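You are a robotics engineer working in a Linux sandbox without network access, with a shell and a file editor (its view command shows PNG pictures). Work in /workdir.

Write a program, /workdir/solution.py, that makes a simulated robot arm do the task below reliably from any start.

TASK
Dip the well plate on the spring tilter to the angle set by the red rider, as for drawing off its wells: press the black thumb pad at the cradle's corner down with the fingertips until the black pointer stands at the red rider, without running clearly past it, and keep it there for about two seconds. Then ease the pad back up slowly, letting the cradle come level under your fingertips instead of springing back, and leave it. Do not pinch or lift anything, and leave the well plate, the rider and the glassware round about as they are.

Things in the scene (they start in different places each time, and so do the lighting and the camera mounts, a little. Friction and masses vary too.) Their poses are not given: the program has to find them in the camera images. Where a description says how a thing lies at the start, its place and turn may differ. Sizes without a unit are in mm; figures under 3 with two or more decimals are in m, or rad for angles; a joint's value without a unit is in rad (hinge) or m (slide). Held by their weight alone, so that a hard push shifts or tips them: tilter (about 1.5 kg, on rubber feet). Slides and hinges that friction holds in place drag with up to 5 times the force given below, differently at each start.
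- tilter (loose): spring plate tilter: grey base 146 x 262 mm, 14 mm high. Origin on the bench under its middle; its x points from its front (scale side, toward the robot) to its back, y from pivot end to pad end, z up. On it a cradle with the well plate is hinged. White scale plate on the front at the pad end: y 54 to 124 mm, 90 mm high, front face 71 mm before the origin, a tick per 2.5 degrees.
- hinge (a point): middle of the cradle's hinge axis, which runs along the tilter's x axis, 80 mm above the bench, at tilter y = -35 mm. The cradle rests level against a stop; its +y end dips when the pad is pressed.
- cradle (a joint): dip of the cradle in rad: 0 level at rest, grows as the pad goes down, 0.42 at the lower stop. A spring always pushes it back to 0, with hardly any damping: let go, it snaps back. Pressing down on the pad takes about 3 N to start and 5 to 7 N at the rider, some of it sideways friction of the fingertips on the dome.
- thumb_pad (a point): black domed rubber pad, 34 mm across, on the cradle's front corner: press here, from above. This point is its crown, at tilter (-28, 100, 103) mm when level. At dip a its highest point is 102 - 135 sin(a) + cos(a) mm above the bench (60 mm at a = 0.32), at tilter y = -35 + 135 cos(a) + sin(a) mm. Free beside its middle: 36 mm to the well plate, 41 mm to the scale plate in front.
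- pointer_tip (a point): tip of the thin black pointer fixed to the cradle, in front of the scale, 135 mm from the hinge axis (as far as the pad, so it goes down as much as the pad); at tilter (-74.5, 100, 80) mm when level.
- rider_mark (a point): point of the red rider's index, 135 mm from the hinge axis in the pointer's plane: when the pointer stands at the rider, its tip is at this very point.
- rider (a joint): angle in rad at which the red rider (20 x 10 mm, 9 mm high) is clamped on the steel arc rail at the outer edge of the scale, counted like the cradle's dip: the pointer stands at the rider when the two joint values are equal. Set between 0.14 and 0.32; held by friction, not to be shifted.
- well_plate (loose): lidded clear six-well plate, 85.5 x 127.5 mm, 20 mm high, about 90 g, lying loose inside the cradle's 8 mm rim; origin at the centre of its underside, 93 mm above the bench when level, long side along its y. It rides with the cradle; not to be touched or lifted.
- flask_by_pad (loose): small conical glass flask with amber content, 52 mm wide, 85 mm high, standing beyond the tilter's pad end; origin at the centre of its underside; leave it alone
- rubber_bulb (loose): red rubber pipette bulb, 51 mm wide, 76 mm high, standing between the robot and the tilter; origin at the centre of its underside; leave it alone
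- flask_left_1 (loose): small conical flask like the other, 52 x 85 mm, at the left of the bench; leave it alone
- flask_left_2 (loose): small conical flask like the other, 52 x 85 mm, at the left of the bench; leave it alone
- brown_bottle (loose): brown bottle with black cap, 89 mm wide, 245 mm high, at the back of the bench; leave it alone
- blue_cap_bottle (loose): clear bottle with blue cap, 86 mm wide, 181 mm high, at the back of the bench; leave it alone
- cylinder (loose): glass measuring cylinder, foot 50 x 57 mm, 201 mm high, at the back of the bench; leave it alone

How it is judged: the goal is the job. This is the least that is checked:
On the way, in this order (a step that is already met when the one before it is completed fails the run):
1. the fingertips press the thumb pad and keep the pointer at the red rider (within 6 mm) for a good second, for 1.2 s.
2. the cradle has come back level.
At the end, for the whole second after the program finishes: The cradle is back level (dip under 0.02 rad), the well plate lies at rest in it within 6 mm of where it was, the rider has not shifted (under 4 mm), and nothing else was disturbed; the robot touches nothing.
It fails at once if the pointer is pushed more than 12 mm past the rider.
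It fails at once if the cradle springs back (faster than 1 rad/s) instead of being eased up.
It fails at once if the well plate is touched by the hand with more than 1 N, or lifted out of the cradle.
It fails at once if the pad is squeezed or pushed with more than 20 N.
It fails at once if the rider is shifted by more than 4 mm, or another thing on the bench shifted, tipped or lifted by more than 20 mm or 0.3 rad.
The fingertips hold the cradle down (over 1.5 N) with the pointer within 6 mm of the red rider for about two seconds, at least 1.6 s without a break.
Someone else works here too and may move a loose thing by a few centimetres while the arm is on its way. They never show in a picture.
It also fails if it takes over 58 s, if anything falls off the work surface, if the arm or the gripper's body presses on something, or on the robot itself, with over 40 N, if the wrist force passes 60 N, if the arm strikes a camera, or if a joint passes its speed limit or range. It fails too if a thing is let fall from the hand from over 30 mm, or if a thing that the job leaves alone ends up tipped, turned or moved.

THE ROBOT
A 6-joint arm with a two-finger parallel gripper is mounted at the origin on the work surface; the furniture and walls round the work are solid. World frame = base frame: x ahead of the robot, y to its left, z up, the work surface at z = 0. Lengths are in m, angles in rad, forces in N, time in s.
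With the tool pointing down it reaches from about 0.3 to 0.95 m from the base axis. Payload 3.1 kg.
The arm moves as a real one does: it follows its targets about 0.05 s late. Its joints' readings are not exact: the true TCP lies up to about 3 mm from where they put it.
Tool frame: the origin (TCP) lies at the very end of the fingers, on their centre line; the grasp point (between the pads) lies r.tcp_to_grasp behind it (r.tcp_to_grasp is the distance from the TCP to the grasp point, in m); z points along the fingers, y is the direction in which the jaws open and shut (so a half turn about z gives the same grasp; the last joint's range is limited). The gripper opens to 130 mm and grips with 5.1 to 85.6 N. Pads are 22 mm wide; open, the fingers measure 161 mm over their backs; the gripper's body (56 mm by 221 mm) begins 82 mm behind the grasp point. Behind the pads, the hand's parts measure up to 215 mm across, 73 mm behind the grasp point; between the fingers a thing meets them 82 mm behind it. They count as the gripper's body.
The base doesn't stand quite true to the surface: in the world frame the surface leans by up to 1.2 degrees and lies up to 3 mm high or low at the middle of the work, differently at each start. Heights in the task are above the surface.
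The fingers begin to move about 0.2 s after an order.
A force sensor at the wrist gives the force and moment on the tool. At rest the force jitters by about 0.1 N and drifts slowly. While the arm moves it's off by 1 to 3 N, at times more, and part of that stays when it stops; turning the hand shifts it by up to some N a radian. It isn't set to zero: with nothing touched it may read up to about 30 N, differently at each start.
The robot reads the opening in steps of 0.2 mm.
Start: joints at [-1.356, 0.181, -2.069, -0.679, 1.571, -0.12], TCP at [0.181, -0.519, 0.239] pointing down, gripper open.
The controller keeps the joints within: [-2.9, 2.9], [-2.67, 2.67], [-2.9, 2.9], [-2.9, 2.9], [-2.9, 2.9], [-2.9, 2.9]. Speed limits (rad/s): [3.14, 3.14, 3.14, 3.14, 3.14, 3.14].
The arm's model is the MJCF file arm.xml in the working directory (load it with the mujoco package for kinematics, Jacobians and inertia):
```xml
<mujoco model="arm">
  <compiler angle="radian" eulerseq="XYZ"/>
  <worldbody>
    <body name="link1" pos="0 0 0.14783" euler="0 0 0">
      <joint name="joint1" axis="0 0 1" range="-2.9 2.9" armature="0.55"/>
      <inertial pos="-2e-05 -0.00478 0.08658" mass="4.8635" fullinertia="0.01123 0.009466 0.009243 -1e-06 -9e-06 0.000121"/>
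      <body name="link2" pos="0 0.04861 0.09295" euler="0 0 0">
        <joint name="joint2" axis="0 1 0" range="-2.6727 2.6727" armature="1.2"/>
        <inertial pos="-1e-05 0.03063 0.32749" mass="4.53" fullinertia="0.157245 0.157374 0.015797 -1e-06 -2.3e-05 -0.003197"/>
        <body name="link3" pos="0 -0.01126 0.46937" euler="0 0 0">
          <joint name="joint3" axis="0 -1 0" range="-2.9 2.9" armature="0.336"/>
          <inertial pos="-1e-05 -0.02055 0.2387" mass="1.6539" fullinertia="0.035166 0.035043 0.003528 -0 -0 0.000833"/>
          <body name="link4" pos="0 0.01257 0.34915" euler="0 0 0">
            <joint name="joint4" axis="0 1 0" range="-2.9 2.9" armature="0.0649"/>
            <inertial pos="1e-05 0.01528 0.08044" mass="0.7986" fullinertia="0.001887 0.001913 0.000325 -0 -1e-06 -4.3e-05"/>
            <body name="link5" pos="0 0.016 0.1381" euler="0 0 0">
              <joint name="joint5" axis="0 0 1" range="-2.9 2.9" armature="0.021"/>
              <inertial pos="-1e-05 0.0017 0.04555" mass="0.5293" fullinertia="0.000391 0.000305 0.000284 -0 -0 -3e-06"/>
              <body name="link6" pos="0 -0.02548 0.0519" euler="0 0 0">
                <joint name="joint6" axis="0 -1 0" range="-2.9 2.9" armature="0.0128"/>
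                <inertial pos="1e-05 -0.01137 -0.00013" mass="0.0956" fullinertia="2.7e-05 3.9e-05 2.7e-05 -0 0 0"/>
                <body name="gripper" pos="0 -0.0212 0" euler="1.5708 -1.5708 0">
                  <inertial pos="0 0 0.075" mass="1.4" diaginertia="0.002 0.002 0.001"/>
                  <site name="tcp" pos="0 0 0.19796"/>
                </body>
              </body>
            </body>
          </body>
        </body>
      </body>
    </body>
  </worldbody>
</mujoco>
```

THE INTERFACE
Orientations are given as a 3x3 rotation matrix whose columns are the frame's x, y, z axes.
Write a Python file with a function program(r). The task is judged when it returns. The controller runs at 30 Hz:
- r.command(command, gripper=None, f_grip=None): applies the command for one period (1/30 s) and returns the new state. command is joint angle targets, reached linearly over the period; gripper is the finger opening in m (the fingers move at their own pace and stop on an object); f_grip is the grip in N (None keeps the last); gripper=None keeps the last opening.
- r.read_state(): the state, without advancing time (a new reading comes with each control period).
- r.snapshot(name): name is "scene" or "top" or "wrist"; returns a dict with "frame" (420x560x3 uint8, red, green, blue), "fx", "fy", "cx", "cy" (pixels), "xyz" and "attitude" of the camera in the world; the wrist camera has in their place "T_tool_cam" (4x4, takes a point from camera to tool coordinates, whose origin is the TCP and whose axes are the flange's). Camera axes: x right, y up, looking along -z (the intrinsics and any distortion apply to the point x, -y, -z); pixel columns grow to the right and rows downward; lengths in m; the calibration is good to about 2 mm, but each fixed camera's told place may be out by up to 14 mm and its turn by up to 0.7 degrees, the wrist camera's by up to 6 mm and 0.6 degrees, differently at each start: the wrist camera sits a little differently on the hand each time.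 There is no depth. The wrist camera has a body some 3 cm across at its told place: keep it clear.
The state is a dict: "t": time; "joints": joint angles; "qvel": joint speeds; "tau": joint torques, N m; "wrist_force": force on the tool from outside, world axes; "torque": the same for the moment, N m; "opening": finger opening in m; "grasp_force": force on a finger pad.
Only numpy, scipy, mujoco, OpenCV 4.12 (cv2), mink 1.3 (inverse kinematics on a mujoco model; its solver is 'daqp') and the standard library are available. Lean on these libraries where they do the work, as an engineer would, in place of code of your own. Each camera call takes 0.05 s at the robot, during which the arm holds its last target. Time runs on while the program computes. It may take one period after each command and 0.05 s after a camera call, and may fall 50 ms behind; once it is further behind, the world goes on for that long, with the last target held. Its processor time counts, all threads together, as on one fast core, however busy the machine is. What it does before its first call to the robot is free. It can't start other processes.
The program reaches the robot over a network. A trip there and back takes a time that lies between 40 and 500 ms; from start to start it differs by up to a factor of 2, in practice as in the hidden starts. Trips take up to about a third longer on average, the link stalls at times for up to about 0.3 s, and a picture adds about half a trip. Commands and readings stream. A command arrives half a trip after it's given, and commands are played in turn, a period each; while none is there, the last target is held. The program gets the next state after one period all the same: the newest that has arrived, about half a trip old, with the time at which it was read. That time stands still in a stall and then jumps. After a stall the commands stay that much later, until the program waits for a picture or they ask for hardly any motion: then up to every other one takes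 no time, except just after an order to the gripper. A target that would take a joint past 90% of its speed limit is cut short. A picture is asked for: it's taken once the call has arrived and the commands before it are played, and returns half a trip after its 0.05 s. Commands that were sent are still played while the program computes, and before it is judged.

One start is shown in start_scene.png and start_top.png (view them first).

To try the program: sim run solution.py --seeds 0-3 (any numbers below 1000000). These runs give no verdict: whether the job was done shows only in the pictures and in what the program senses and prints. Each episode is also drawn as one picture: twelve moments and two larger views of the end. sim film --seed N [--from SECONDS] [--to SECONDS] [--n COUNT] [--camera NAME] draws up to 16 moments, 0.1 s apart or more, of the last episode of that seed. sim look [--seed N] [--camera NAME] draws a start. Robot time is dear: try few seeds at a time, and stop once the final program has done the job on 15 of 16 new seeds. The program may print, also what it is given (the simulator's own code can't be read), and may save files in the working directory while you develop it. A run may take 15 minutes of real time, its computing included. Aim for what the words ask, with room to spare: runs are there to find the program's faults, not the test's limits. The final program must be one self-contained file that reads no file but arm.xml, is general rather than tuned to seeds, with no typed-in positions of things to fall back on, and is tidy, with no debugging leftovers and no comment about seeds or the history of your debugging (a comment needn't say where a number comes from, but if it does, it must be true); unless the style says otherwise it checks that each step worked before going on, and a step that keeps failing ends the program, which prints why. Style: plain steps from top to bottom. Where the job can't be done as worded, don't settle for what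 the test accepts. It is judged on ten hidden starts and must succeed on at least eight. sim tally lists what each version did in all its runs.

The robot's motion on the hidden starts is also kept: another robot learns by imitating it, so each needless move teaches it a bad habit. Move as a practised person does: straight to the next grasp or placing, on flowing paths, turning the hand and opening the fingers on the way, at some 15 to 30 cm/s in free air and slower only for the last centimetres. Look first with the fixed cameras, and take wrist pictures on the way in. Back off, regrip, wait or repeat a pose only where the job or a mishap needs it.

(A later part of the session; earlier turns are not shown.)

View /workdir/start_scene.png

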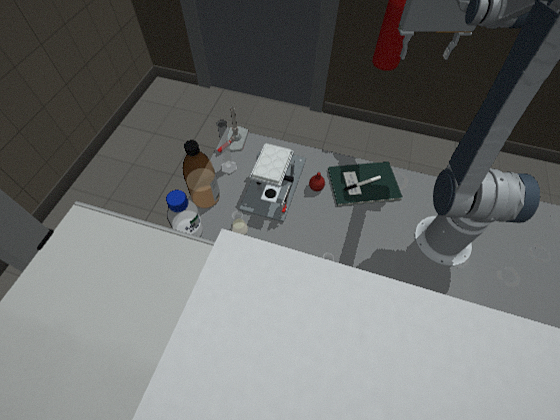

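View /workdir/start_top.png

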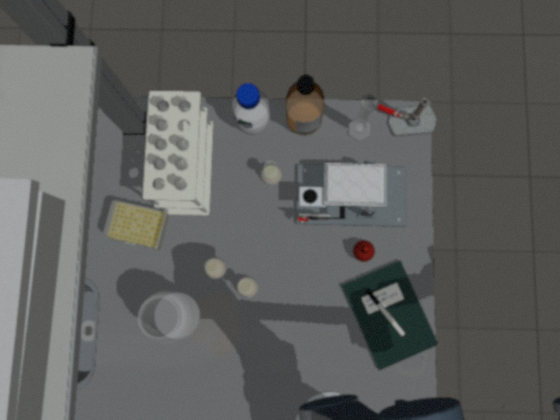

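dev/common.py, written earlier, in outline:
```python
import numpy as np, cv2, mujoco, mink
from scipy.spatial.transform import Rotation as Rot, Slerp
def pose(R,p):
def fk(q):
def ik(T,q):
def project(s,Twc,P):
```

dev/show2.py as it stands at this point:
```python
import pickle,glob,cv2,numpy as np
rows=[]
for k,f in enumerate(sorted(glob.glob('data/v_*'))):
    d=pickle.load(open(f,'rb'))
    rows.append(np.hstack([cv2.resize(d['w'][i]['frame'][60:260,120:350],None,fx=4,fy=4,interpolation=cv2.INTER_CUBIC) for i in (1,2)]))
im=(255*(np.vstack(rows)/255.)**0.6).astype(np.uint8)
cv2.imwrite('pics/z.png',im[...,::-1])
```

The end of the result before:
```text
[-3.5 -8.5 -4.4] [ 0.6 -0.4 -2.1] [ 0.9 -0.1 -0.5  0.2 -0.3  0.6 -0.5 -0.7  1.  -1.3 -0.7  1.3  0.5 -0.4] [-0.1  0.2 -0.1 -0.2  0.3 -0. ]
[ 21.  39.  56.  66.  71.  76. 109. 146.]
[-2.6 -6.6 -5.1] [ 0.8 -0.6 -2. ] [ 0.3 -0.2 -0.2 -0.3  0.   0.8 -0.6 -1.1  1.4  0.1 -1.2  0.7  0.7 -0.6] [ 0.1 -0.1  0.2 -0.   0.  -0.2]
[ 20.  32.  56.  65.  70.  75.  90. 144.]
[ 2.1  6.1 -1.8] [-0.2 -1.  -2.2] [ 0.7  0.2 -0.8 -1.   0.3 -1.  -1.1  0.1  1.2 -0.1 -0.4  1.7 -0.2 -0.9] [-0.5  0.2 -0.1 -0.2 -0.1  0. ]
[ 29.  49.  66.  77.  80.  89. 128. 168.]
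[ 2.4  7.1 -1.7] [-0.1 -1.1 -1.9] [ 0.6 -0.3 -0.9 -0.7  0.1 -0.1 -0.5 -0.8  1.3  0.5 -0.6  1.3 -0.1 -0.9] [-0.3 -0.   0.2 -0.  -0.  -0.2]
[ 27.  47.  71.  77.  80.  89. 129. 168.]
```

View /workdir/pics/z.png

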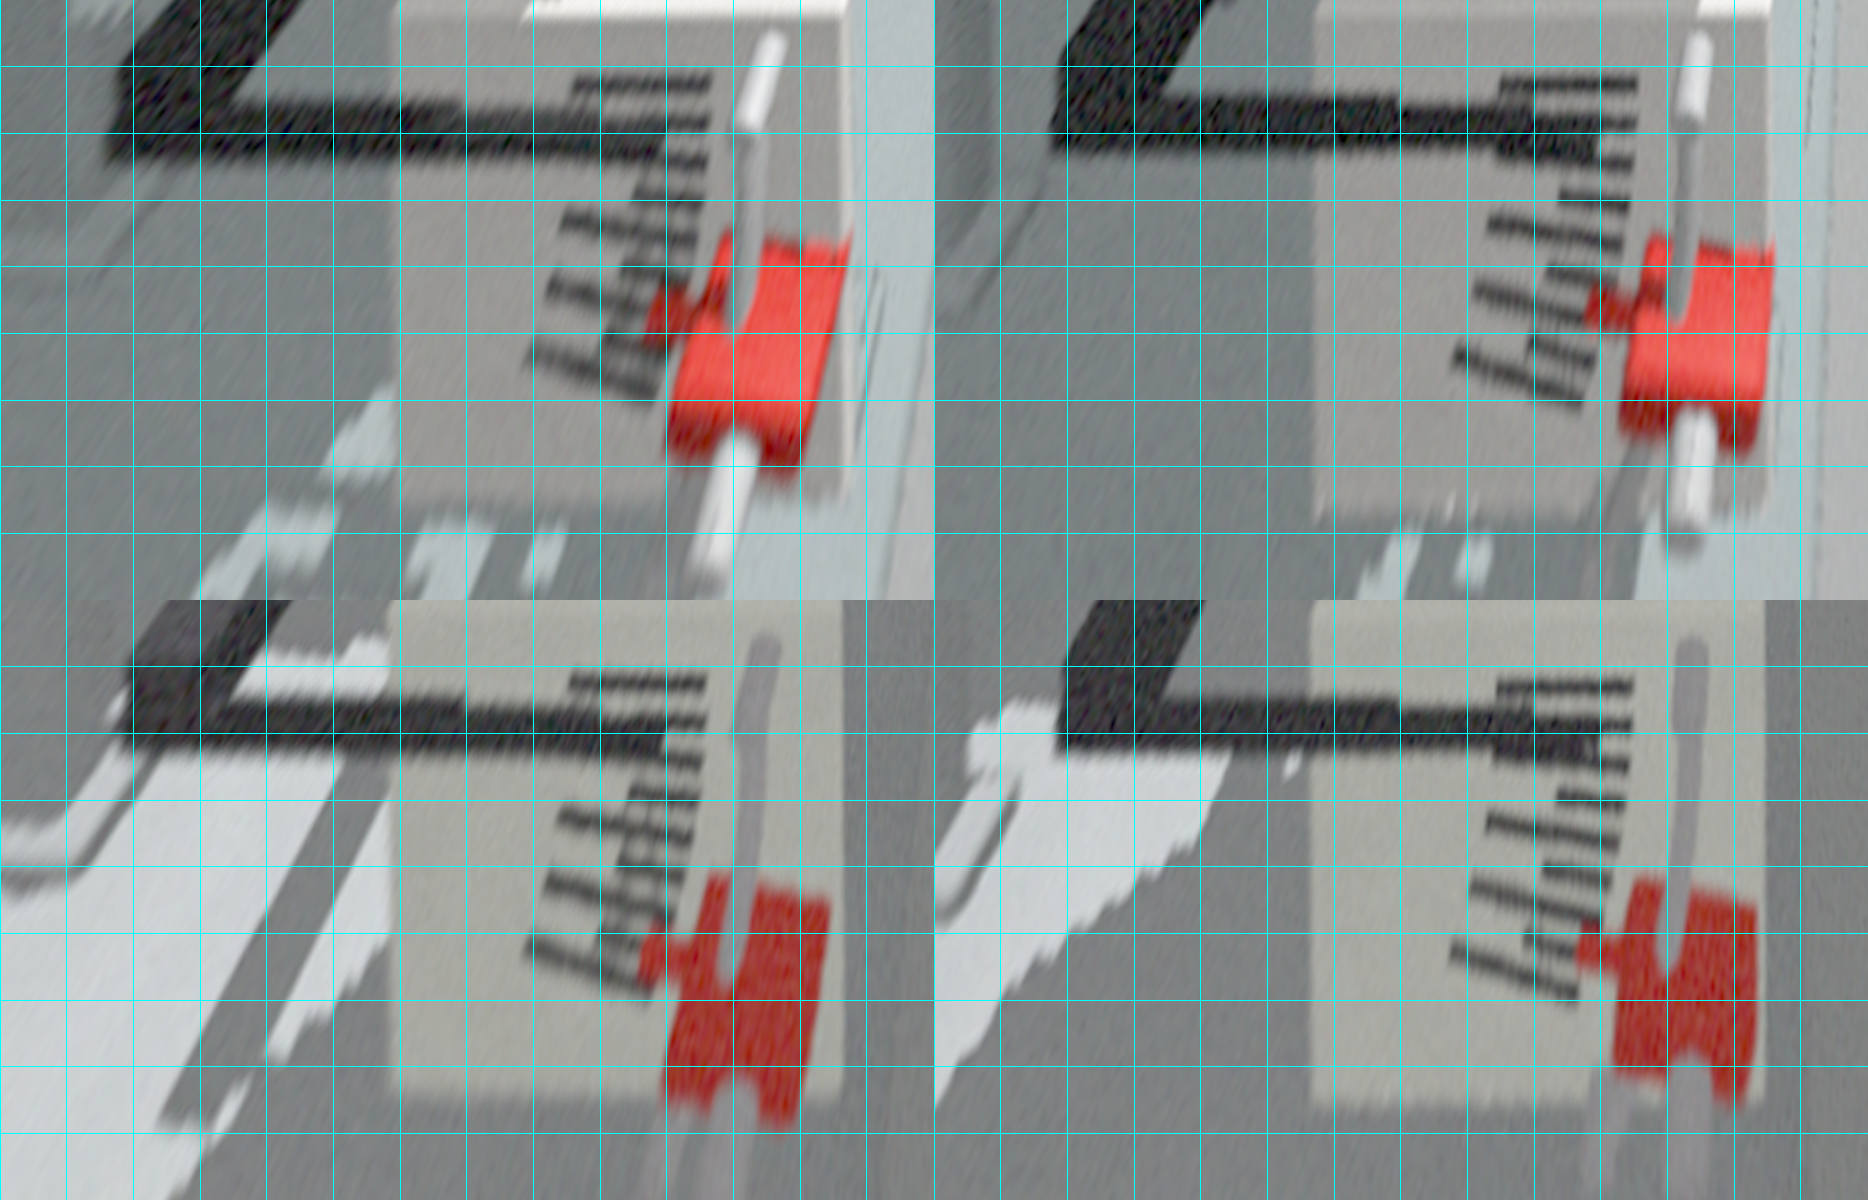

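```bash
cd /workdir; cat > dev/fit.py <<'E'
from common import *
import itertools
from scipy.optimize import least_squares
from scipy.ndimage import map_coordinates
HINGE=np.array([0,-.035,.08])
def box(*r): return np.array(list(itertools.product(*r)))/1e3
def solids(g):
    a=np.arange(24)*np.pi/12
    pad=np.vstack([np.c_[-28+rr*np.cos(a),135+rr*np.sin(a),z+0*a] for rr,z in((g[0],g[1]),(g[0]*.8,g[1]+3.3),(g[0]*.45,22))])/1e3
    return dict(pad=(pad,0),bracket=(box(g[2:4],g[4:6],g[6:8]),0),pointer=(box((-74.5-g[8],-74.5+g[8]),(g[4],104),(-g[9],g[9])),0),
      tip=(box((-76,-73),(104,135),(-1,1)),0),rider=(box(g[10:12],g[12:14],(-g[14],g[14])),1),index=(box((-74.5-g[15],-74.5+g[15]),(135,142),(-g[16],g[16])),1))
G0=np.array([17,15,-76,-47,52,66,-2,11,1.5,1.5,-82,-72,140,160,4.5,1.5,1.])
def place(P,red,x):
    a=np.where(red,x[7],x[6]);c,s=np.cos(a),np.sin(a)
    Q=np.stack([P[:,0],c*P[:,1]+s*P[:,2],c*P[:,2]-s*P[:,1]],1)+HINGE
    return Rot.from_rotvec(x[3:6]).apply(Q)+x[:3]
def channels(fr):
    f=cv2.GaussianBlur(fr.astype(np.float32),(0,0),0.7)
    return f.max(2), -(f[...,0]-f[...,1:].max(2))/(f[...,0]+20)
def edges(s,C,ch,S,x,reach,skip=('tip',)):
    uv={k:project(s,C,place(P,red,x)) for k,(P,red) in S.items()}
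    hull={k:cv2.convexHull(u.astype(np.float32),returnPoints=False).ravel() for k,u in uv.items()}
    out=[]
    t=np.arange(-reach-1.5,reach+1.6,0.5)
    for k,(P,red) in S.items():
        if k in skip: continue
        h=hull[k];u=uv[k]; h2=np.roll(h,-1)
        L=np.linalg.norm(u[h2]-u[h],axis=1); cum=np.r_[0,np.cumsum(L)]
        d=np.arange(1,cum[-1],2.5); e=np.searchsorted(cum,d)-1; w=((d-cum[e])/L[e])[:,None]
        i,j=h[e],h2[e]; p=u[i]*(1-w)+u[j]*w; tg=(u[j]-u[i])/L[e,None]; n=np.c_[tg[:,1],-tg[:,0]]
        ok=np.array([all(cv2.pointPolygonTest(uv[o][hull[o]].astype(np.float32),tuple(pp),True)<-1.5 for o in S if o!=k) for pp in p])
        q=p[:,None]+t[None,:,None]*n[:,None]
        v=map_coordinates(ch[int(red)],[q[...,1],q[...,0]],order=1,mode='nearest')
        gr=v[:,2:]-v[:,:-2]
        sc=gr if red else gr/(v[:,2:]+v[:,:-2]+20)**2*200
        pk=(gr[:,1:-1]>=gr[:,:-2])&(gr[:,1:-1]>gr[:,2:])
        inner=v[:,:-4] 
        sc=np.where(pk,gr[:,1:-1] if red else gr[:,1:-1]/(inner+10),0)
        m=sc.argmax(1); r=np.arange(len(m))
        a,b,c=gr[r,m],gr[r,m+1],gr[r,m+2]
        off=t[m+2]+0.25*(a-c)/np.minimum(a-2*b+c,-1e-6)
        ok&=sc[r,m]>(0.06 if red else 0.1)
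        for z in np.where(ok)[0]: out.append((k,i[z],j[z],w[z,0],p[z]+off[z]*n[z],n[z],sc[z,m[z]]))
    return out
def resid(s,C,S,x,E):
    P=np.array([S[e[0]][0][e[1]]*(1-e[3])+S[e[0]][0][e[2]]*e[3] for e in E]); red=np.array([S[e[0]][1] for e in E])
    return ((project(s,C,place(P,red,x))-np.array([e[4] for e in E]))*np.array([e[5] for e in E])).sum(1)
def draw(s,C,S,x,E,k=4):
    im=cv2.resize((255*(s['frame']/255.)**.6).astype(np.uint8),None,fx=k,fy=k,interpolation=cv2.INTER_CUBIC)
    for P,red in S.values():
        u=(project(s,C,place(P,red,x))+.5)*k-.5
        cv2.polylines(im,[cv2.convexHull(np.round(u).astype(np.int32))],True,(0,255,0),1)
    for e in E: cv2.circle(im,tuple(np.round((e[4]+.5)*k-.5).astype(int)),2,(255,255,0),-1)
    return im
E
cat > dev/cal1.py <<'E'
import sys;sys.path.insert(0,'dev')
from fit import *
import pickle,glob
np.set_printoptions(precision=2,suppress=True,linewidth=150)
D=[pickle.load(open(f,'rb')) for f in sorted(glob.glob('data/v_*'))]
X0=[np.array([.552-.003,.017-.0075,-.0047,.01,-.008,-.035,0,.22]),np.array([.552+.002,.019+.0065,-.0018,0,-.018,-.035,0,.25])]
V=[]
for k,d in enumerate(D):
    for s in d['w']: V.append([k,s,fk(s['state']['joints'])@s['T_tool_cam'],channels(s['frame']),X0[k].copy()])
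g=G0.copy()
for reach in (8,4,2.5,2.5):
    S=solids(g)
    for v in V:
        k,s,C,ch,x=v; E=edges(s,C,ch,S,x,reach)
        x=least_squares(lambda x:np.r_[resid(s,C,S,x,E),x[3:5]/.01,x[6]/1e-4],x,loss='soft_l1',f_scale=.5,x_scale='jac').x; v[4]=x
    if reach>4: continue
    Es=[edges(s,C,ch,S,x,reach) for k,s,C,ch,x in V]
    def f(p):
        S=solids(p[:17]); out=[(p[:17]-G0)/1.0]
        X=p[17:].reshape(-1,8)
        for (k,s,C,ch,_),E,x,n in zip(V,Es,X,range(10)):
            m=X[5*k:5*k+5].mean(0)
            out+=[resid(s,C,S,x,E),x[3:5]/.02,[x[6]/1e-4,(x[7]-m[7])/.001],(x[3:6]-m[3:6])/.002,(x[:3]-m[:3])/.001]
        return np.concatenate(out)
    r=least_squares(f,np.r_[g,np.concatenate([v[4] for v in V])],loss='soft_l1',f_scale=.5,x_scale='jac',max_nfev=15)
    g=r.x[:17]; print(g,np.median(abs(r.fun)))
    for v,x in zip(V,r.x[17:].reshape(-1,8)): v[4]=x
for v in V: print(v[4]*1e3)
S=solids(g)
ims=[draw(*V[i][1:3],S,V[i][4],Es[i])[240:1040,480:1480] for i in (1,2,6,8)]
cv2.imwrite('pics/z.png',np.vstack([np.hstack(ims[:2]),np.hstack(ims[2:])])[...,::-1])
E
time python dev/cal1.py
```

View /workdir/pics/z.png

```text
[ 17.04  15.07 -74.91 -46.59  52.19  64.62  -1.18  10.33   1.15   1.91 -80.58 -72.29 141.82 161.86   4.21   0.12   2.52] 0.30911600120141663
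[ 17.13  15.17 -74.98 -46.76  52.85  65.27  -0.87  10.45   0.95   2.42 -79.59 -71.57 142.11 162.05   4.47   1.01   0.91] 0.24400269626831272
[ 17.19  14.74 -75.09 -47.21  54.2   66.49  -0.36  10.86   0.89   2.42 -79.25 -71.35 142.4  162.12   4.2    0.93   1.25] 0.20751369885848642
[551.26   9.23  -1.23  11.17 -22.53 -33.22   0.   198.62]
[549.26   9.51  -1.08  11.43 -22.85 -33.19  -0.   198.73]
[549.86  11.02  -1.52  12.14 -22.87 -34.    -0.   198.81]
[549.64  11.5   -2.84  16.43 -22.09 -35.81  -0.   198.89]
[547.41   7.08   0.13   7.02 -22.12 -32.92   0.01 198.28]
[557.54  24.8   -0.79   0.54 -32.97 -30.18   0.   250.11]
[555.65  26.34   0.58   0.01 -32.48 -29.04  -0.   250.58]
[556.09  26.62  -0.23   0.78 -33.49 -29.86  -0.   250.48]
[556.14  26.79  -0.82   3.06 -30.54 -30.91  -0.   250.81]
[554.82  25.34   1.44  -3.89 -31.83 -29.29   0.   250.39]

real	0m56.430s
user	1m7.169s
sys	0m0.572s
```

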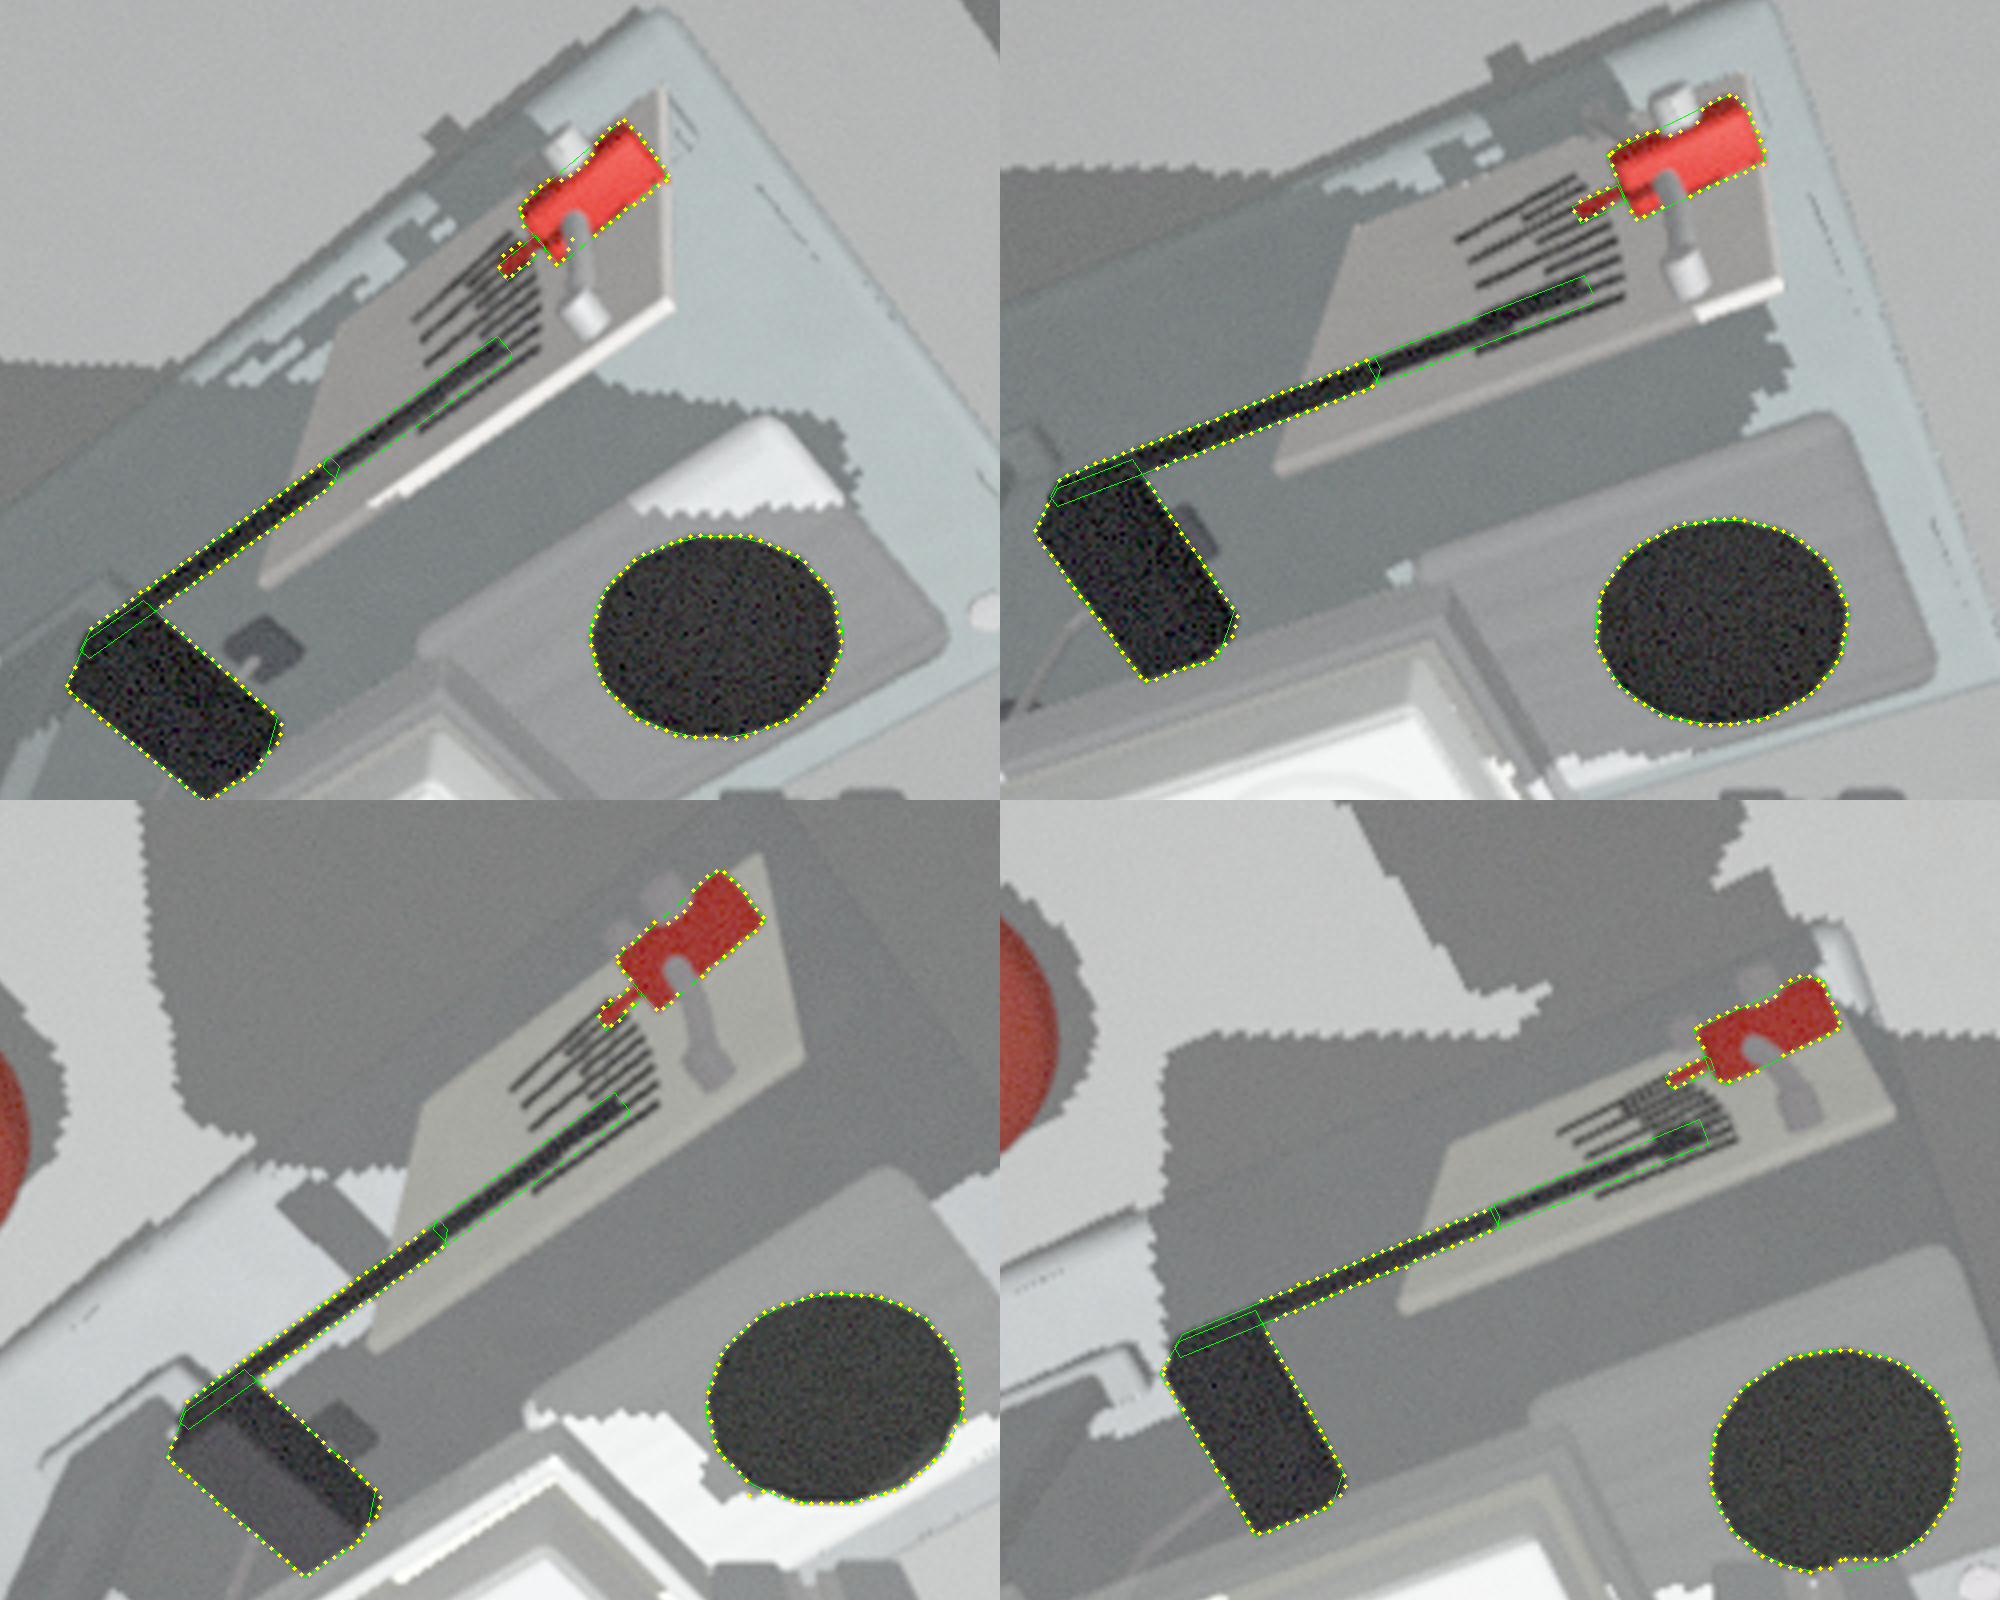

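```bash
cd /workdir; cat > solution.py <<'E'
"""Dip the spring tilter's cradle to the red rider, hold it there and ease it back.

The top camera finds the tilter roughly. The hand comes in with its fingers shut and
leans a little, so that the wrist camera sees the pad and the front of the scale at
once. Outlines of the black and red parts, fitted to the wrist pictures, give the
tilter's pose, the cradle's dip and the rider's angle.
"""
import itertools
from dataclasses import dataclass

import cv2
import mink
import mujoco
import numpy as np
from scipy.ndimage import map_coordinates
from scipy.optimize import least_squares
from scipy.spatial import ConvexHull
from scipy.spatial.transform import Rotation, Slerp

PERIOD = 1 / 30

# The tilter. Cradle and rider have frames at the hinge, turned by their angles.
HINGE = np.array([0.0, -0.035, 0.080])
RADIUS = 0.135                                  # hinge to pad, pointer tip and rider mark
DOME_CENTRE = np.array([-0.028, RADIUS, 0.001])
DOME_RADIUS = 0.022
PAD_CROWN = HINGE + DOME_CENTRE + [0, 0, DOME_RADIUS]

# The hand at the tilter.
HEADING = np.radians(150)       # of the tool's x axis (camera side) from the tilter's x axis
HEADING_LIMIT = np.radians(152) # from the hand's bearing; keeps the last joint in range
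LEAN = np.radians(15)
LOOK_OFFSET = np.array([0.020, -0.015, 0.045])  # from the crown: fingers clear of the view

HOLD_TIME = 1.7                 # after the checking picture; about 2 s in all
FORCE_LIMIT = 14.0


class Failure(Exception):
    """A step did not work."""


# ---------------------------------------------------------------- geometry

def pose(rotation, position):
    matrix = np.eye(4)
    matrix[:3, :3], matrix[:3, 3] = rotation, position
    return matrix


def about_z(angle):
    return Rotation.from_euler("z", angle).as_matrix()


def smoothstep(u):
    u = np.clip(u, 0.0, 1.0)
    return u * u * (3 - 2 * u)


class Tilter:
    """An estimate: origin (3), rotation vector (3), the cradle's dip, the rider's angle."""

    def __init__(self, values):
        self.values = np.array(values, float)
        self.origin = self.values[:3]
        self.rotation = Rotation.from_rotvec(self.values[3:6]).as_matrix()
        self.yaw, self.dip, self.rider = self.values[5:]
        self.crown = self.origin + self.rotation @ PAD_CROWN

    @classmethod
    def level(cls, crown, yaw, rider=0.0):
        return cls([*(crown - about_z(yaw) @ PAD_CROWN), 0, 0, yaw, 0, rider])

    def at_angles(self, dip, rider):
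        return Tilter([*self.values[:6], dip, rider])

    def place(self, points, angle):
        """World places of points given in a frame turned by angle about the hinge."""
        x, y, z = points.T
        c, s = np.cos(angle), np.sin(angle)
        turned = np.stack([x, c * y + s * z, c * z - s * y], -1)
        return (turned + HINGE) @ self.rotation.T + self.origin

    def place_part(self, part):
        return self.place(part.corners, self.rider if part.red else self.dip)


@dataclass
class Part:
    """A convex part of the cradle (black) or of the rider (red)."""
    corners: np.ndarray
    red: bool = False


def box_mm(xs, ys, zs):
    return np.array(list(itertools.product(xs, ys, zs))) / 1000


def dome():
    around, down = np.meshgrid(np.radians(np.arange(0, 360, 15)), np.radians([20, 36, 51]))
    unit = np.stack([np.sin(down) * np.cos(around), np.sin(down) * np.sin(around), np.cos(down)], -1)
    return DOME_CENTRE + DOME_RADIUS * unit.reshape(-1, 3)


# The boxes were measured from wrist pictures. The pointer's thin end is left out, as it
# merges with the ticks.
PARTS = {
    "pad": Part(dome()),
    "bracket": Part(box_mm((-75.1, -47.2), (54.2, 66.5), (-0.4, 10.9))),
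    "pointer": Part(box_mm((-75.4, -73.6), (54.2, 104.0), (-2.4, 2.4))),
    "rider": Part(box_mm((-79.3, -71.4), (142.4, 162.1), (-4.2, 4.2)), red=True),
    "index": Part(box_mm((-75.4, -73.6), (135.0, 142.4), (-1.2, 1.2)), red=True),
}


# ---------------------------------------------------------------- vision

class Picture:
    def __init__(self, shot, camera_pose):
        self.frame = shot["frame"]
        self.focal = np.array([shot["fx"], -shot["fy"]])
        self.centre = np.array([shot["cx"], shot["cy"]])
        self.attitude, self.position = camera_pose[:3, :3], camera_pose[:3, 3]
        smooth = cv2.GaussianBlur(self.frame.astype(np.float32), (0, 0), 0.7)
        red, green, blue = cv2.split(smooth)
        self.brightness = np.maximum(red, np.maximum(green, blue))
        self.redness = (red - np.maximum(green, blue)) / (red + 20)

    def project(self, points):
        local = (points - self.position) @ self.attitude
        return self.centre + self.focal * local[..., :2] / -local[..., 2:]

    def point_at_height(self, pixel, height):
        ray = self.attitude @ [*((pixel - self.centre) / self.focal), -1]
        return self.position + ray * (height - self.position[2]) / ray[2]


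def sample(image, pixels):
    return map_coordinates(image, [pixels[..., 1], pixels[..., 0]], order=1, mode="nearest")


def find_from_afar(picture):
    """Match the bright plate and the black pad on its white tab in a map of the bench."""
    cell, half = 0.003, 36
    x, y = np.meshgrid(np.arange(0.15, 1.0, cell), np.arange(-0.55, 0.55, cell), indexing="ij")
    ground = np.stack([x, y, np.full_like(x, PAD_CROWN[2])], -1)
    whiteness = cv2.remap(picture.frame.min(2), picture.project(ground).astype(np.float32),
                          None, cv2.INTER_LINEAR).astype(np.float32)
    middle = np.array([0.0, 0.025, PAD_CROWN[2]])
    u, v = np.mgrid[-half:half + 1, -half:half + 1] * cell
    best_score, best = 0.6, None
    for yaw in np.radians(np.arange(-48, 49, 3)):
        x = np.cos(yaw) * u + np.sin(yaw) * v + middle[0]
        y = np.cos(yaw) * v - np.sin(yaw) * u + middle[1]
        template = np.full(u.shape, 0.4, np.float32)
        template[(abs(x) < 0.046) & (abs(y) < 0.067)] = 1
        template[(abs(x - PAD_CROWN[0]) < 0.022) & (y > 0.06) & (y < 0.123)] = 1
        template[np.hypot(x - PAD_CROWN[0], y - PAD_CROWN[1]) < 0.017] = 0
        scores = cv2.matchTemplate(whiteness, template, cv2.TM_CCOEFF_NORMED)
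        _, score, _, (column, row) = cv2.minMaxLoc(scores)
        if score > best_score:
            crown = ground[row + half, column + half] + about_z(yaw) @ (PAD_CROWN - middle)
            best_score, best = score, Tilter.level(crown, yaw)
    return best


def find_black_parts(picture, guess):
    """Search a whole wrist picture for the level cradle's pad, bracket and pointer."""
    shrink, margin, border = 2, 8, 40
    darkness = 1 / (picture.brightness[::shrink, ::shrink] + 30)
    darkness = cv2.copyMakeBorder(darkness, *[border] * 4, cv2.BORDER_CONSTANT,
                                  value=float(np.median(darkness)))
    best_score, best = -np.inf, guess
    for yaw in guess.yaw + np.radians(np.arange(-24, 25, 3)):
        trial = Tilter.level(guess.crown, yaw)
        outlines = [np.rint(picture.project(trial.place_part(part)) / shrink).astype(np.int32)
                    for part in PARTS.values() if not part.red]
        corner = np.vstack(outlines).min(0) - margin
        width, height = np.vstack(outlines).max(0) + margin - corner
        template = np.zeros((height, width), np.float32)
        for outline in outlines:
            cv2.fillConvexPoly(template, cv2.convexHull(outline - corner), 1)
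        scores = cv2.matchTemplate(darkness, template, cv2.TM_CCOEFF_NORMED)
        _, score, _, found = cv2.minMaxLoc(scores)
        if score > best_score:
            pixel = picture.project(guess.crown) + shrink * (np.array(found) - border - corner)
            best_score, best = score, Tilter.level(picture.point_at_height(pixel, guess.crown[2]), yaw)
    return best


def best_angle(picture, tilter, image, part, angles):
    """The angle about the hinge at which the part covers the highest values of the image."""
    inside = np.linspace(part.corners.mean(0), part.corners, 6)[:-1].reshape(-1, 3)
    return max(angles, key=lambda a: sample(image, picture.project(tilter.place(inside, a))).mean())


def find_edges(picture, tilter, names, reach):
    """For points on the parts' outlines, the edges that lie within reach (pixels) of them.

    Returns, a row for each point: its part's name, its place on the part, the outline's
    outward normal, the edge's pixel, and whether there was an edge at all.
    """
    pixels = {name: picture.project(tilter.place_part(PARTS[name])) for name in names}
    hulls = {name: ConvexHull(pixels[name]) for name in names}
    steps = np.arange(-reach - 1, reach + 1.1, 0.5)
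    rows = []
    for name in names:
        part = PARTS[name]
        ring = np.append(hulls[name].vertices, hulls[name].vertices[0])
        sides = np.diff(pixels[name][ring], axis=0)
        lengths = np.linalg.norm(sides, axis=1)
        ends = np.append(0, np.cumsum(lengths))
        along = np.arange(1, ends[-1], 2.5)
        points = np.stack([np.interp(along, ends, c) for c in part.corners[ring].T], -1)
        normals = (sides[:, ::-1] * [1, -1] / lengths[:, None])[np.searchsorted(ends, along) - 1]
        outline = picture.project(tilter.place(points, tilter.rider if part.red else tilter.dip))

        free = np.ones(len(points), bool)
        for other in set(names) - {name}:
            planes = hulls[other].equations
            free &= (outline @ planes[:, :2].T + planes[:, 2]).max(1) > 1.5
        points, normals, outline = points[free], normals[free], outline[free]

        across = outline[:, None] + steps[:, None] * normals[:, None]
        profile = -sample(picture.redness, across) if part.red else sample(picture.brightness, across)
        rise = profile[:, 2:] - profile[:, :-2]
        before, here, after = rise[:, :-2], rise[:, 1:-1], rise[:, 2:]
        # Rises out of black count for more than the edges of shadows.
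        strength = here if part.red else here / (profile[:, :-4] + 10)
        strength = np.where((here >= before) & (here > after), strength, 0)
        peak = np.arange(len(points)), strength.argmax(1)
        bend = np.minimum((before - 2 * here + after)[peak], -1e-6)
        offset = steps[peak[1] + 2] + np.clip(0.25 * (before - after)[peak] / bend, -0.5, 0.5)
        rows.append(([name] * len(points), points, normals, outline + offset[:, None] * normals,
                     strength[peak] > 0.06))
    return [np.concatenate(column) for column in zip(*rows)]


def fit_outlines(picture, guess, spread, names):
    """Fit the named parts to a wrist picture; spread is how far each value may be from the guess.

    Returns None unless most of every part's outline then lies on an edge.
    """
    tilter = guess
    for reach in (10, 5, 2.5):
        owners, points, normals, edges, found = find_edges(picture, tilter, names, reach)
        red = np.array([PARTS[name].red for name in owners])

        def misses(trial):
            outline = picture.project(trial.place(points, np.where(red, trial.rider, trial.dip)))
            return ((outline - edges) * normals).sum(1)

        def residuals(scaled):
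            return np.append(misses(Tilter(guess.values + scaled * spread))[found], scaled)

        result = least_squares(residuals, (tilter.values - guess.values) / spread, loss="soft_l1",
                               f_scale=0.5, x_scale="jac", ftol=1e-4, max_nfev=25)
        tilter = Tilter(guess.values + result.x * spread)
    on_edge = found & (abs(misses(tilter)) < 1.2)
    if all(on_edge[owners == name].mean() > 0.55 for name in names if name != "index"):
        return tilter
    return None


def measure_at_rest(picture, guess):
    """The tilter's pose and the rider's angle, from a rough guess at the level cradle."""
    rider = best_angle(picture, guess, picture.redness, PARTS["rider"], np.arange(0.08, 0.38, 0.01))
    spread = np.array([0.03, 0.03, 0.004, 0.005, 0.005, 0.2, 1e-4, 0.1])
    return fit_outlines(picture, guess.at_angles(0, rider), spread, list(PARTS))


def measure_dip(picture, tilter, names):
    """The cradle's dip and the rider's angle on a tilter whose pose is known."""
    dip = best_angle(picture, tilter, -picture.brightness, PARTS["pointer"], np.arange(-0.02, 0.42, 0.01))
    spread = np.array([0.001, 0.001, 0.0005, 0.001, 0.001, 0.002, 0.1, 0.003])
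    return fit_outlines(picture, tilter.at_angles(dip, tilter.rider), spread, names)


# ---------------------------------------------------------------- the arm

class Arm:
    def __init__(self, robot):
        self.robot = robot
        self.state = robot.read_state()
        self.configuration = mink.Configuration(MODEL)
        self.task = mink.FrameTask("tcp", "site", position_cost=1.0, orientation_cost=0.3)
        self.joints = np.array(self.state["joints"])
        self.target = self.tool_pose(self.joints)

    def tool_pose(self, joints):
        self.configuration.update(joints)
        return self.configuration.get_transform_frame_to_world("tcp", "site").as_matrix()

    def step_to(self, target):
        """Command a tool pose for one period, with the fingers shut."""
        self.configuration.update(self.joints)
        self.task.set_target(mink.SE3.from_matrix(target))
        for _ in range(3):
            change = mink.solve_ik(self.configuration, [self.task], 1.0, "daqp", damping=1e-6)
            self.configuration.integrate_inplace(change, 1.0)
        if np.linalg.norm(self.task.compute_error(self.configuration)) > 0.002:
            raise Failure("the arm cannot reach the pad")
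        self.joints, self.target = self.configuration.q.copy(), target
        self.state = self.robot.command(self.joints, gripper=0.0, f_grip=30.0)

    def move_to(self, goal, speed=0.29, arch=0.0):
        """Go to a tool pose in one smooth stroke, arched upward by so much at its middle."""
        start = self.target
        # Headings are counted so that the turn does not cross the last joint's gap.
        first, last = (np.mod(np.arctan2(m[1, 0], m[0, 0]) + 2.4, 2 * np.pi) for m in (start, goal))
        tilts = Slerp([0, 1], Rotation.from_matrix([start[:3, :3], about_z(first - last) @ goal[:3, :3]]))
        way = goal[:3, 3] - start[:3, 3]
        ramp = np.clip(np.linalg.norm(way) / speed, 0.35, 0.6)
        duration = ramp + max(np.linalg.norm(way) / speed, abs(last - first) / 1.5, ramp)
        times = np.arange(PERIOD / 2, duration, PERIOD)
        progress = np.cumsum(smoothstep(times / ramp) * smoothstep((duration - times) / ramp))
        for u in progress / progress[-1]:
            position = start[:3, 3] + u * way + [0, 0, 4 * arch * u * (1 - u)]
            self.step_to(pose(about_z(u * (last - first)) @ tilts(u).as_matrix(), position))

    def fixed_picture(self, name):
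        shot = self.robot.snapshot(name)
        return Picture(shot, pose(shot["attitude"], shot["xyz"]))

    def wrist_picture(self):
        for _ in range(3):
            self.step_to(self.target)
        shot = self.robot.snapshot("wrist")
        self.state = self.robot.read_state()
        return Picture(shot, self.tool_pose(self.joints) @ shot["T_tool_cam"])


MODEL = mujoco.MjModel.from_xml_path("arm.xml")


def look_pose(tilter):
    """Just above the pad, with the hand already turned and leaning as it will press."""
    bearing = np.arctan2(tilter.crown[1], tilter.crown[0])
    heading = min(tilter.yaw + HEADING, bearing + HEADING_LIMIT)
    attitude = Rotation.from_euler("ZYX", [heading, LEAN, np.pi]).as_matrix()
    return pose(attitude, tilter.crown + tilter.rotation @ LOOK_OFFSET)


class Stroke:
    """The fingertips' way from where they are, onto the pad and down the pad's arc.

    A place on it is a depth: how far along the arc below the expected touch.
    """

    def __init__(self, arm, tilter):
        self.arm, self.tilter = arm, tilter
        self.attitude = arm.target[:3, :3]
        self.top = self.depth = tilter.crown[2] - arm.target[2, 3]
        self.aside = arm.target[:3, 3] - self.on_arc(self.top)
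        self.touch = 0.0

    def on_arc(self, depth):
        """The flat of the fingertips lies on the dome and rolls on it as the cradle turns."""
        dip = max(depth, 0.0) / RADIUS
        up = -self.attitude[:, 2]
        roll = DOME_RADIUS * (dip - self.tilter.rider / 2) * np.cross(up, self.tilter.rotation[:, 0])
        above = [0, 0, max(-depth, 0.0)]
        return self.tilter.place(DOME_CENTRE, dip) + DOME_RADIUS * up + roll + above

    def run_to(self, goal, speed_on_pad):
        """Move along the stroke until the depth goal() is reached, yielding after each step."""
        speed = 0.0
        while abs(left := goal() - self.depth) > 1e-5:
            clearance = max(-0.010 - self.depth, 0.0)
            speed = min(speed + (0.4 if clearance else 0.06) * PERIOD,
                        np.sqrt(speed_on_pad ** 2 + 2 * 0.2 * clearance),
                        np.sqrt(2 * (0.2 if clearance else 0.04) * abs(left)))
            self.depth += np.clip(left, -speed * PERIOD, speed * PERIOD)
            aside = self.aside * smoothstep((self.depth + 0.008) / (self.top + 0.008))
            self.arm.step_to(pose(self.attitude, self.on_arc(self.depth) + aside))
            yield self.arm.state


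# ---------------------------------------------------------------- the steps

def locate_tilter(arm):
    for camera in ("top", "scene", "top"):
        tilter = find_from_afar(arm.fixed_picture(camera))
        if tilter is not None:
            return tilter
    raise Failure("the fixed cameras do not show the tilter")


def come_in_and_measure(arm, guess):
    arm.move_to(look_pose(guess), arch=0.03)
    for _ in range(4):
        picture = arm.wrist_picture()
        rough = find_black_parts(picture, guess)
        tilter = measure_at_rest(picture, rough)
        if tilter is not None:
            return tilter
        guess = rough
        arm.move_to(look_pose(guess))
    raise Failure("the wrist camera does not show the pad, the pointer and the rider")


def program(r):
    arm = Arm(r)
    guess = locate_tilter(arm)
    tilter = come_in_and_measure(arm, guess)
    print(guess.crown, guess.yaw, tilter.crown, tilter.values)
    stroke = Stroke(arm, tilter)
    goal = RADIUS * tilter.rider - 0.003
    for _ in stroke.run_to(lambda: goal, 0.02):
        pass
    for _ in range(2):
        seen = measure_dip(arm.wrist_picture(), tilter, ["bracket", "pointer", "rider", "index"])
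        print(seen and (seen.values - tilter.values, RADIUS * (seen.rider - seen.dip)))
        if seen and _ == 0:
            goal += RADIUS * (seen.rider - seen.dip)
            for _ in stroke.run_to(lambda: goal, 0.02):
                pass
    until = arm.state["t"] + HOLD_TIME
    while arm.state["t"] < until:
        arm.step_to(arm.target)
    for _ in stroke.run_to(lambda: stroke.top, 0.02):
        pass
    seen = measure_dip(arm.wrist_picture(), tilter, list(PARTS))
    print(seen and seen.values - tilter.values)
E
cat > dev/rec.py <<'E'
import sys,pickle,time,numpy as np
sys.path.insert(0,'/workdir')
import solution
np.set_printoptions(precision=4,suppress=True,linewidth=150)
class Rec:
    def __init__(s,r): s.r=r; s.log=[]; s.shots=[]; s.q=None; s.tcp_to_grasp=r.tcp_to_grasp
    def read_state(s): return s.r.read_state()
    def command(s,q,**k):
        st=s.r.command(q,**k); s.q=np.array(q); s.log.append((s.q,st)); return st
    def snapshot(s,n):
        x=s.r.snapshot(n); s.shots.append((n,x,s.q,s.r.read_state(),len(s.log))); return x
def program(r):
    R=Rec(r)
    try: solution.program(R)
    finally:
        f='data/r_%d.pkl'%int(time.time()*1000); print(f)
        pickle.dump((R.log,R.shots),open(f,'wb'))
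E
cat > dev/t2.py <<'E'
import sys;sys.path.insert(0,'.')
from solution import *
import pickle,glob,time
np.set_printoptions(precision=4,suppress=True,linewidth=150)
class R:
    def read_state(s): return {'joints':np.array([-1.356, 0.181, -2.069, -0.679, 1.571, -0.12]),'t':0}
    def command(s,q,**k): L.append(q); return s.read_state()
for f in sorted(glob.glob('data/v_*')):
    L=[];arm=Arm(R())
    d=pickle.load(open(f,'rb'))
    for n in('top','scene'):
        t=time.process_time();g=find_from_afar(Picture(d[n],pose(d[n]['attitude'],d[n]['xyz'])));print(n,g and g.values,time.process_time()-t)
        if n=='top':G=g
    for s in d['w']:
        t=time.process_time();p=Picture(s,arm.tool_pose(s['q'])@s['T_tool_cam']); ro=find_black_parts(p,G); t1=time.process_time(); m=measure_at_rest(p,ro); print(ro.crown,m and m.crown,m and m.values,t1-t,time.process_time()-t1)
    t=time.process_time();arm.move_to(look_pose(G),arch=.03); print(len(L),time.process_time()-t,L[-1],abs(np.diff(L,axis=0)).max(0)*30,arm.target)
E
python dev/t2.py
```

```text
top [0.552 0.016 0.    0.    0.    0.    0.    0.   ] 0.19015055400000014
scene [ 0.5297  0.034   0.      0.      0.     -0.0524  0.      0.    ] 0.1742873840000001
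[0.5246 0.1106 0.103 ] [0.5247 0.1088 0.1016] [ 0.5504  0.0077 -0.0009  0.0006 -0.0191 -0.0422 -0.      0.1986] 0.0836649570000001 0.058708925000000134
[0.5228 0.1104 0.103 ] [0.5223 0.1093 0.1023] [ 0.5494  0.0089 -0.0005  0.0053 -0.0255 -0.0358 -0.      0.2014] 0.0775688670000001 0.06241096800000001
[0.5222 0.1122 0.103 ] [0.5227 0.1106 0.102 ] [ 0.5497  0.011  -0.0016  0.0123 -0.0227 -0.0339 -0.      0.1992] 0.07600903699999995 0.0644766269999999
[0.5233 0.1117 0.103 ] [0.5235 0.1108 0.1009] [ 0.5489  0.0109 -0.0029  0.0118 -0.0148 -0.0414 -0.      0.2012] 0.07750517199999996 0.05616349800000009
[0.5226 0.1086 0.103 ] [0.5203 0.1077 0.1028] [ 0.5466  0.0073 -0.0003  0.0044 -0.0137 -0.0305 -0.      0.1856] 0.08074502600000022 0.05914177500000006
95 0.16099944000000033 [ 0.1344  0.4159 -2.3533 -1.4074  1.4119 -2.5003] [0.7416 0.4971 0.2799 0.6691 0.1283 1.0744] [[-0.8365  0.5     0.2241  0.544 ]
 [ 0.483   0.866  -0.1294  0.101 ]
 [-0.2588  0.     -0.9659  0.148 ]
 [ 0.      0.      0.      1.    ]]
top [0.552 0.019 0.    0.    0.    0.    0.    0.   ] 0.258841812
scene [0.552 0.037 0.    0.    0.    0.    0.    0.   ] 0.16911605399999985
[0.5279 0.1266 0.103 ] [0.5288 0.1266 0.1013] [ 0.5567  0.0257 -0.0008 -0.0013 -0.0272 -0.0288  0.      0.2422] 0.07690134000000004 0.053442451
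[0.5272 0.1269 0.103 ] [0.5271 0.1275 0.1028] [ 0.5558  0.0265  0.0009 -0.0019 -0.0344 -0.0284  0.      0.2506] 0.05633517099999974 0.04590137500000013
[0.5255 0.1284 0.103 ] [0.5273 0.1276 0.1021] [ 0.5562  0.027  -0.0002  0.0023 -0.0359 -0.0274 -0.      0.2497] 0.05496430500000038 0.05060976499999992
[0.528  0.1276 0.103 ] [0.5286 0.1274 0.1014] [ 0.5555  0.0264 -0.0009 -0.0001 -0.0241 -0.0352  0.      0.2517] 0.06055303700000003 0.07216091499999999
[0.5262 0.1267 0.103 ] [0.5266 0.1268 0.1024] [ 0.5539  0.0252  0.0007 -0.0071 -0.0225 -0.0303  0.      0.2436] 0.07893388199999984 0.06668199199999991
95 0.16877065100000044 [ 0.1403  0.4163 -2.3511 -1.4046  1.4106 -2.4944] [0.7455 0.4984 0.2821 0.6673 0.1282 1.0734] [[-0.8365  0.5     0.2241  0.544 ]
 [ 0.483   0.866  -0.1294  0.104 ]
 [-0.2588  0.     -0.9659  0.148 ]
 [ 0.      0.      0.      1.    ]]
```

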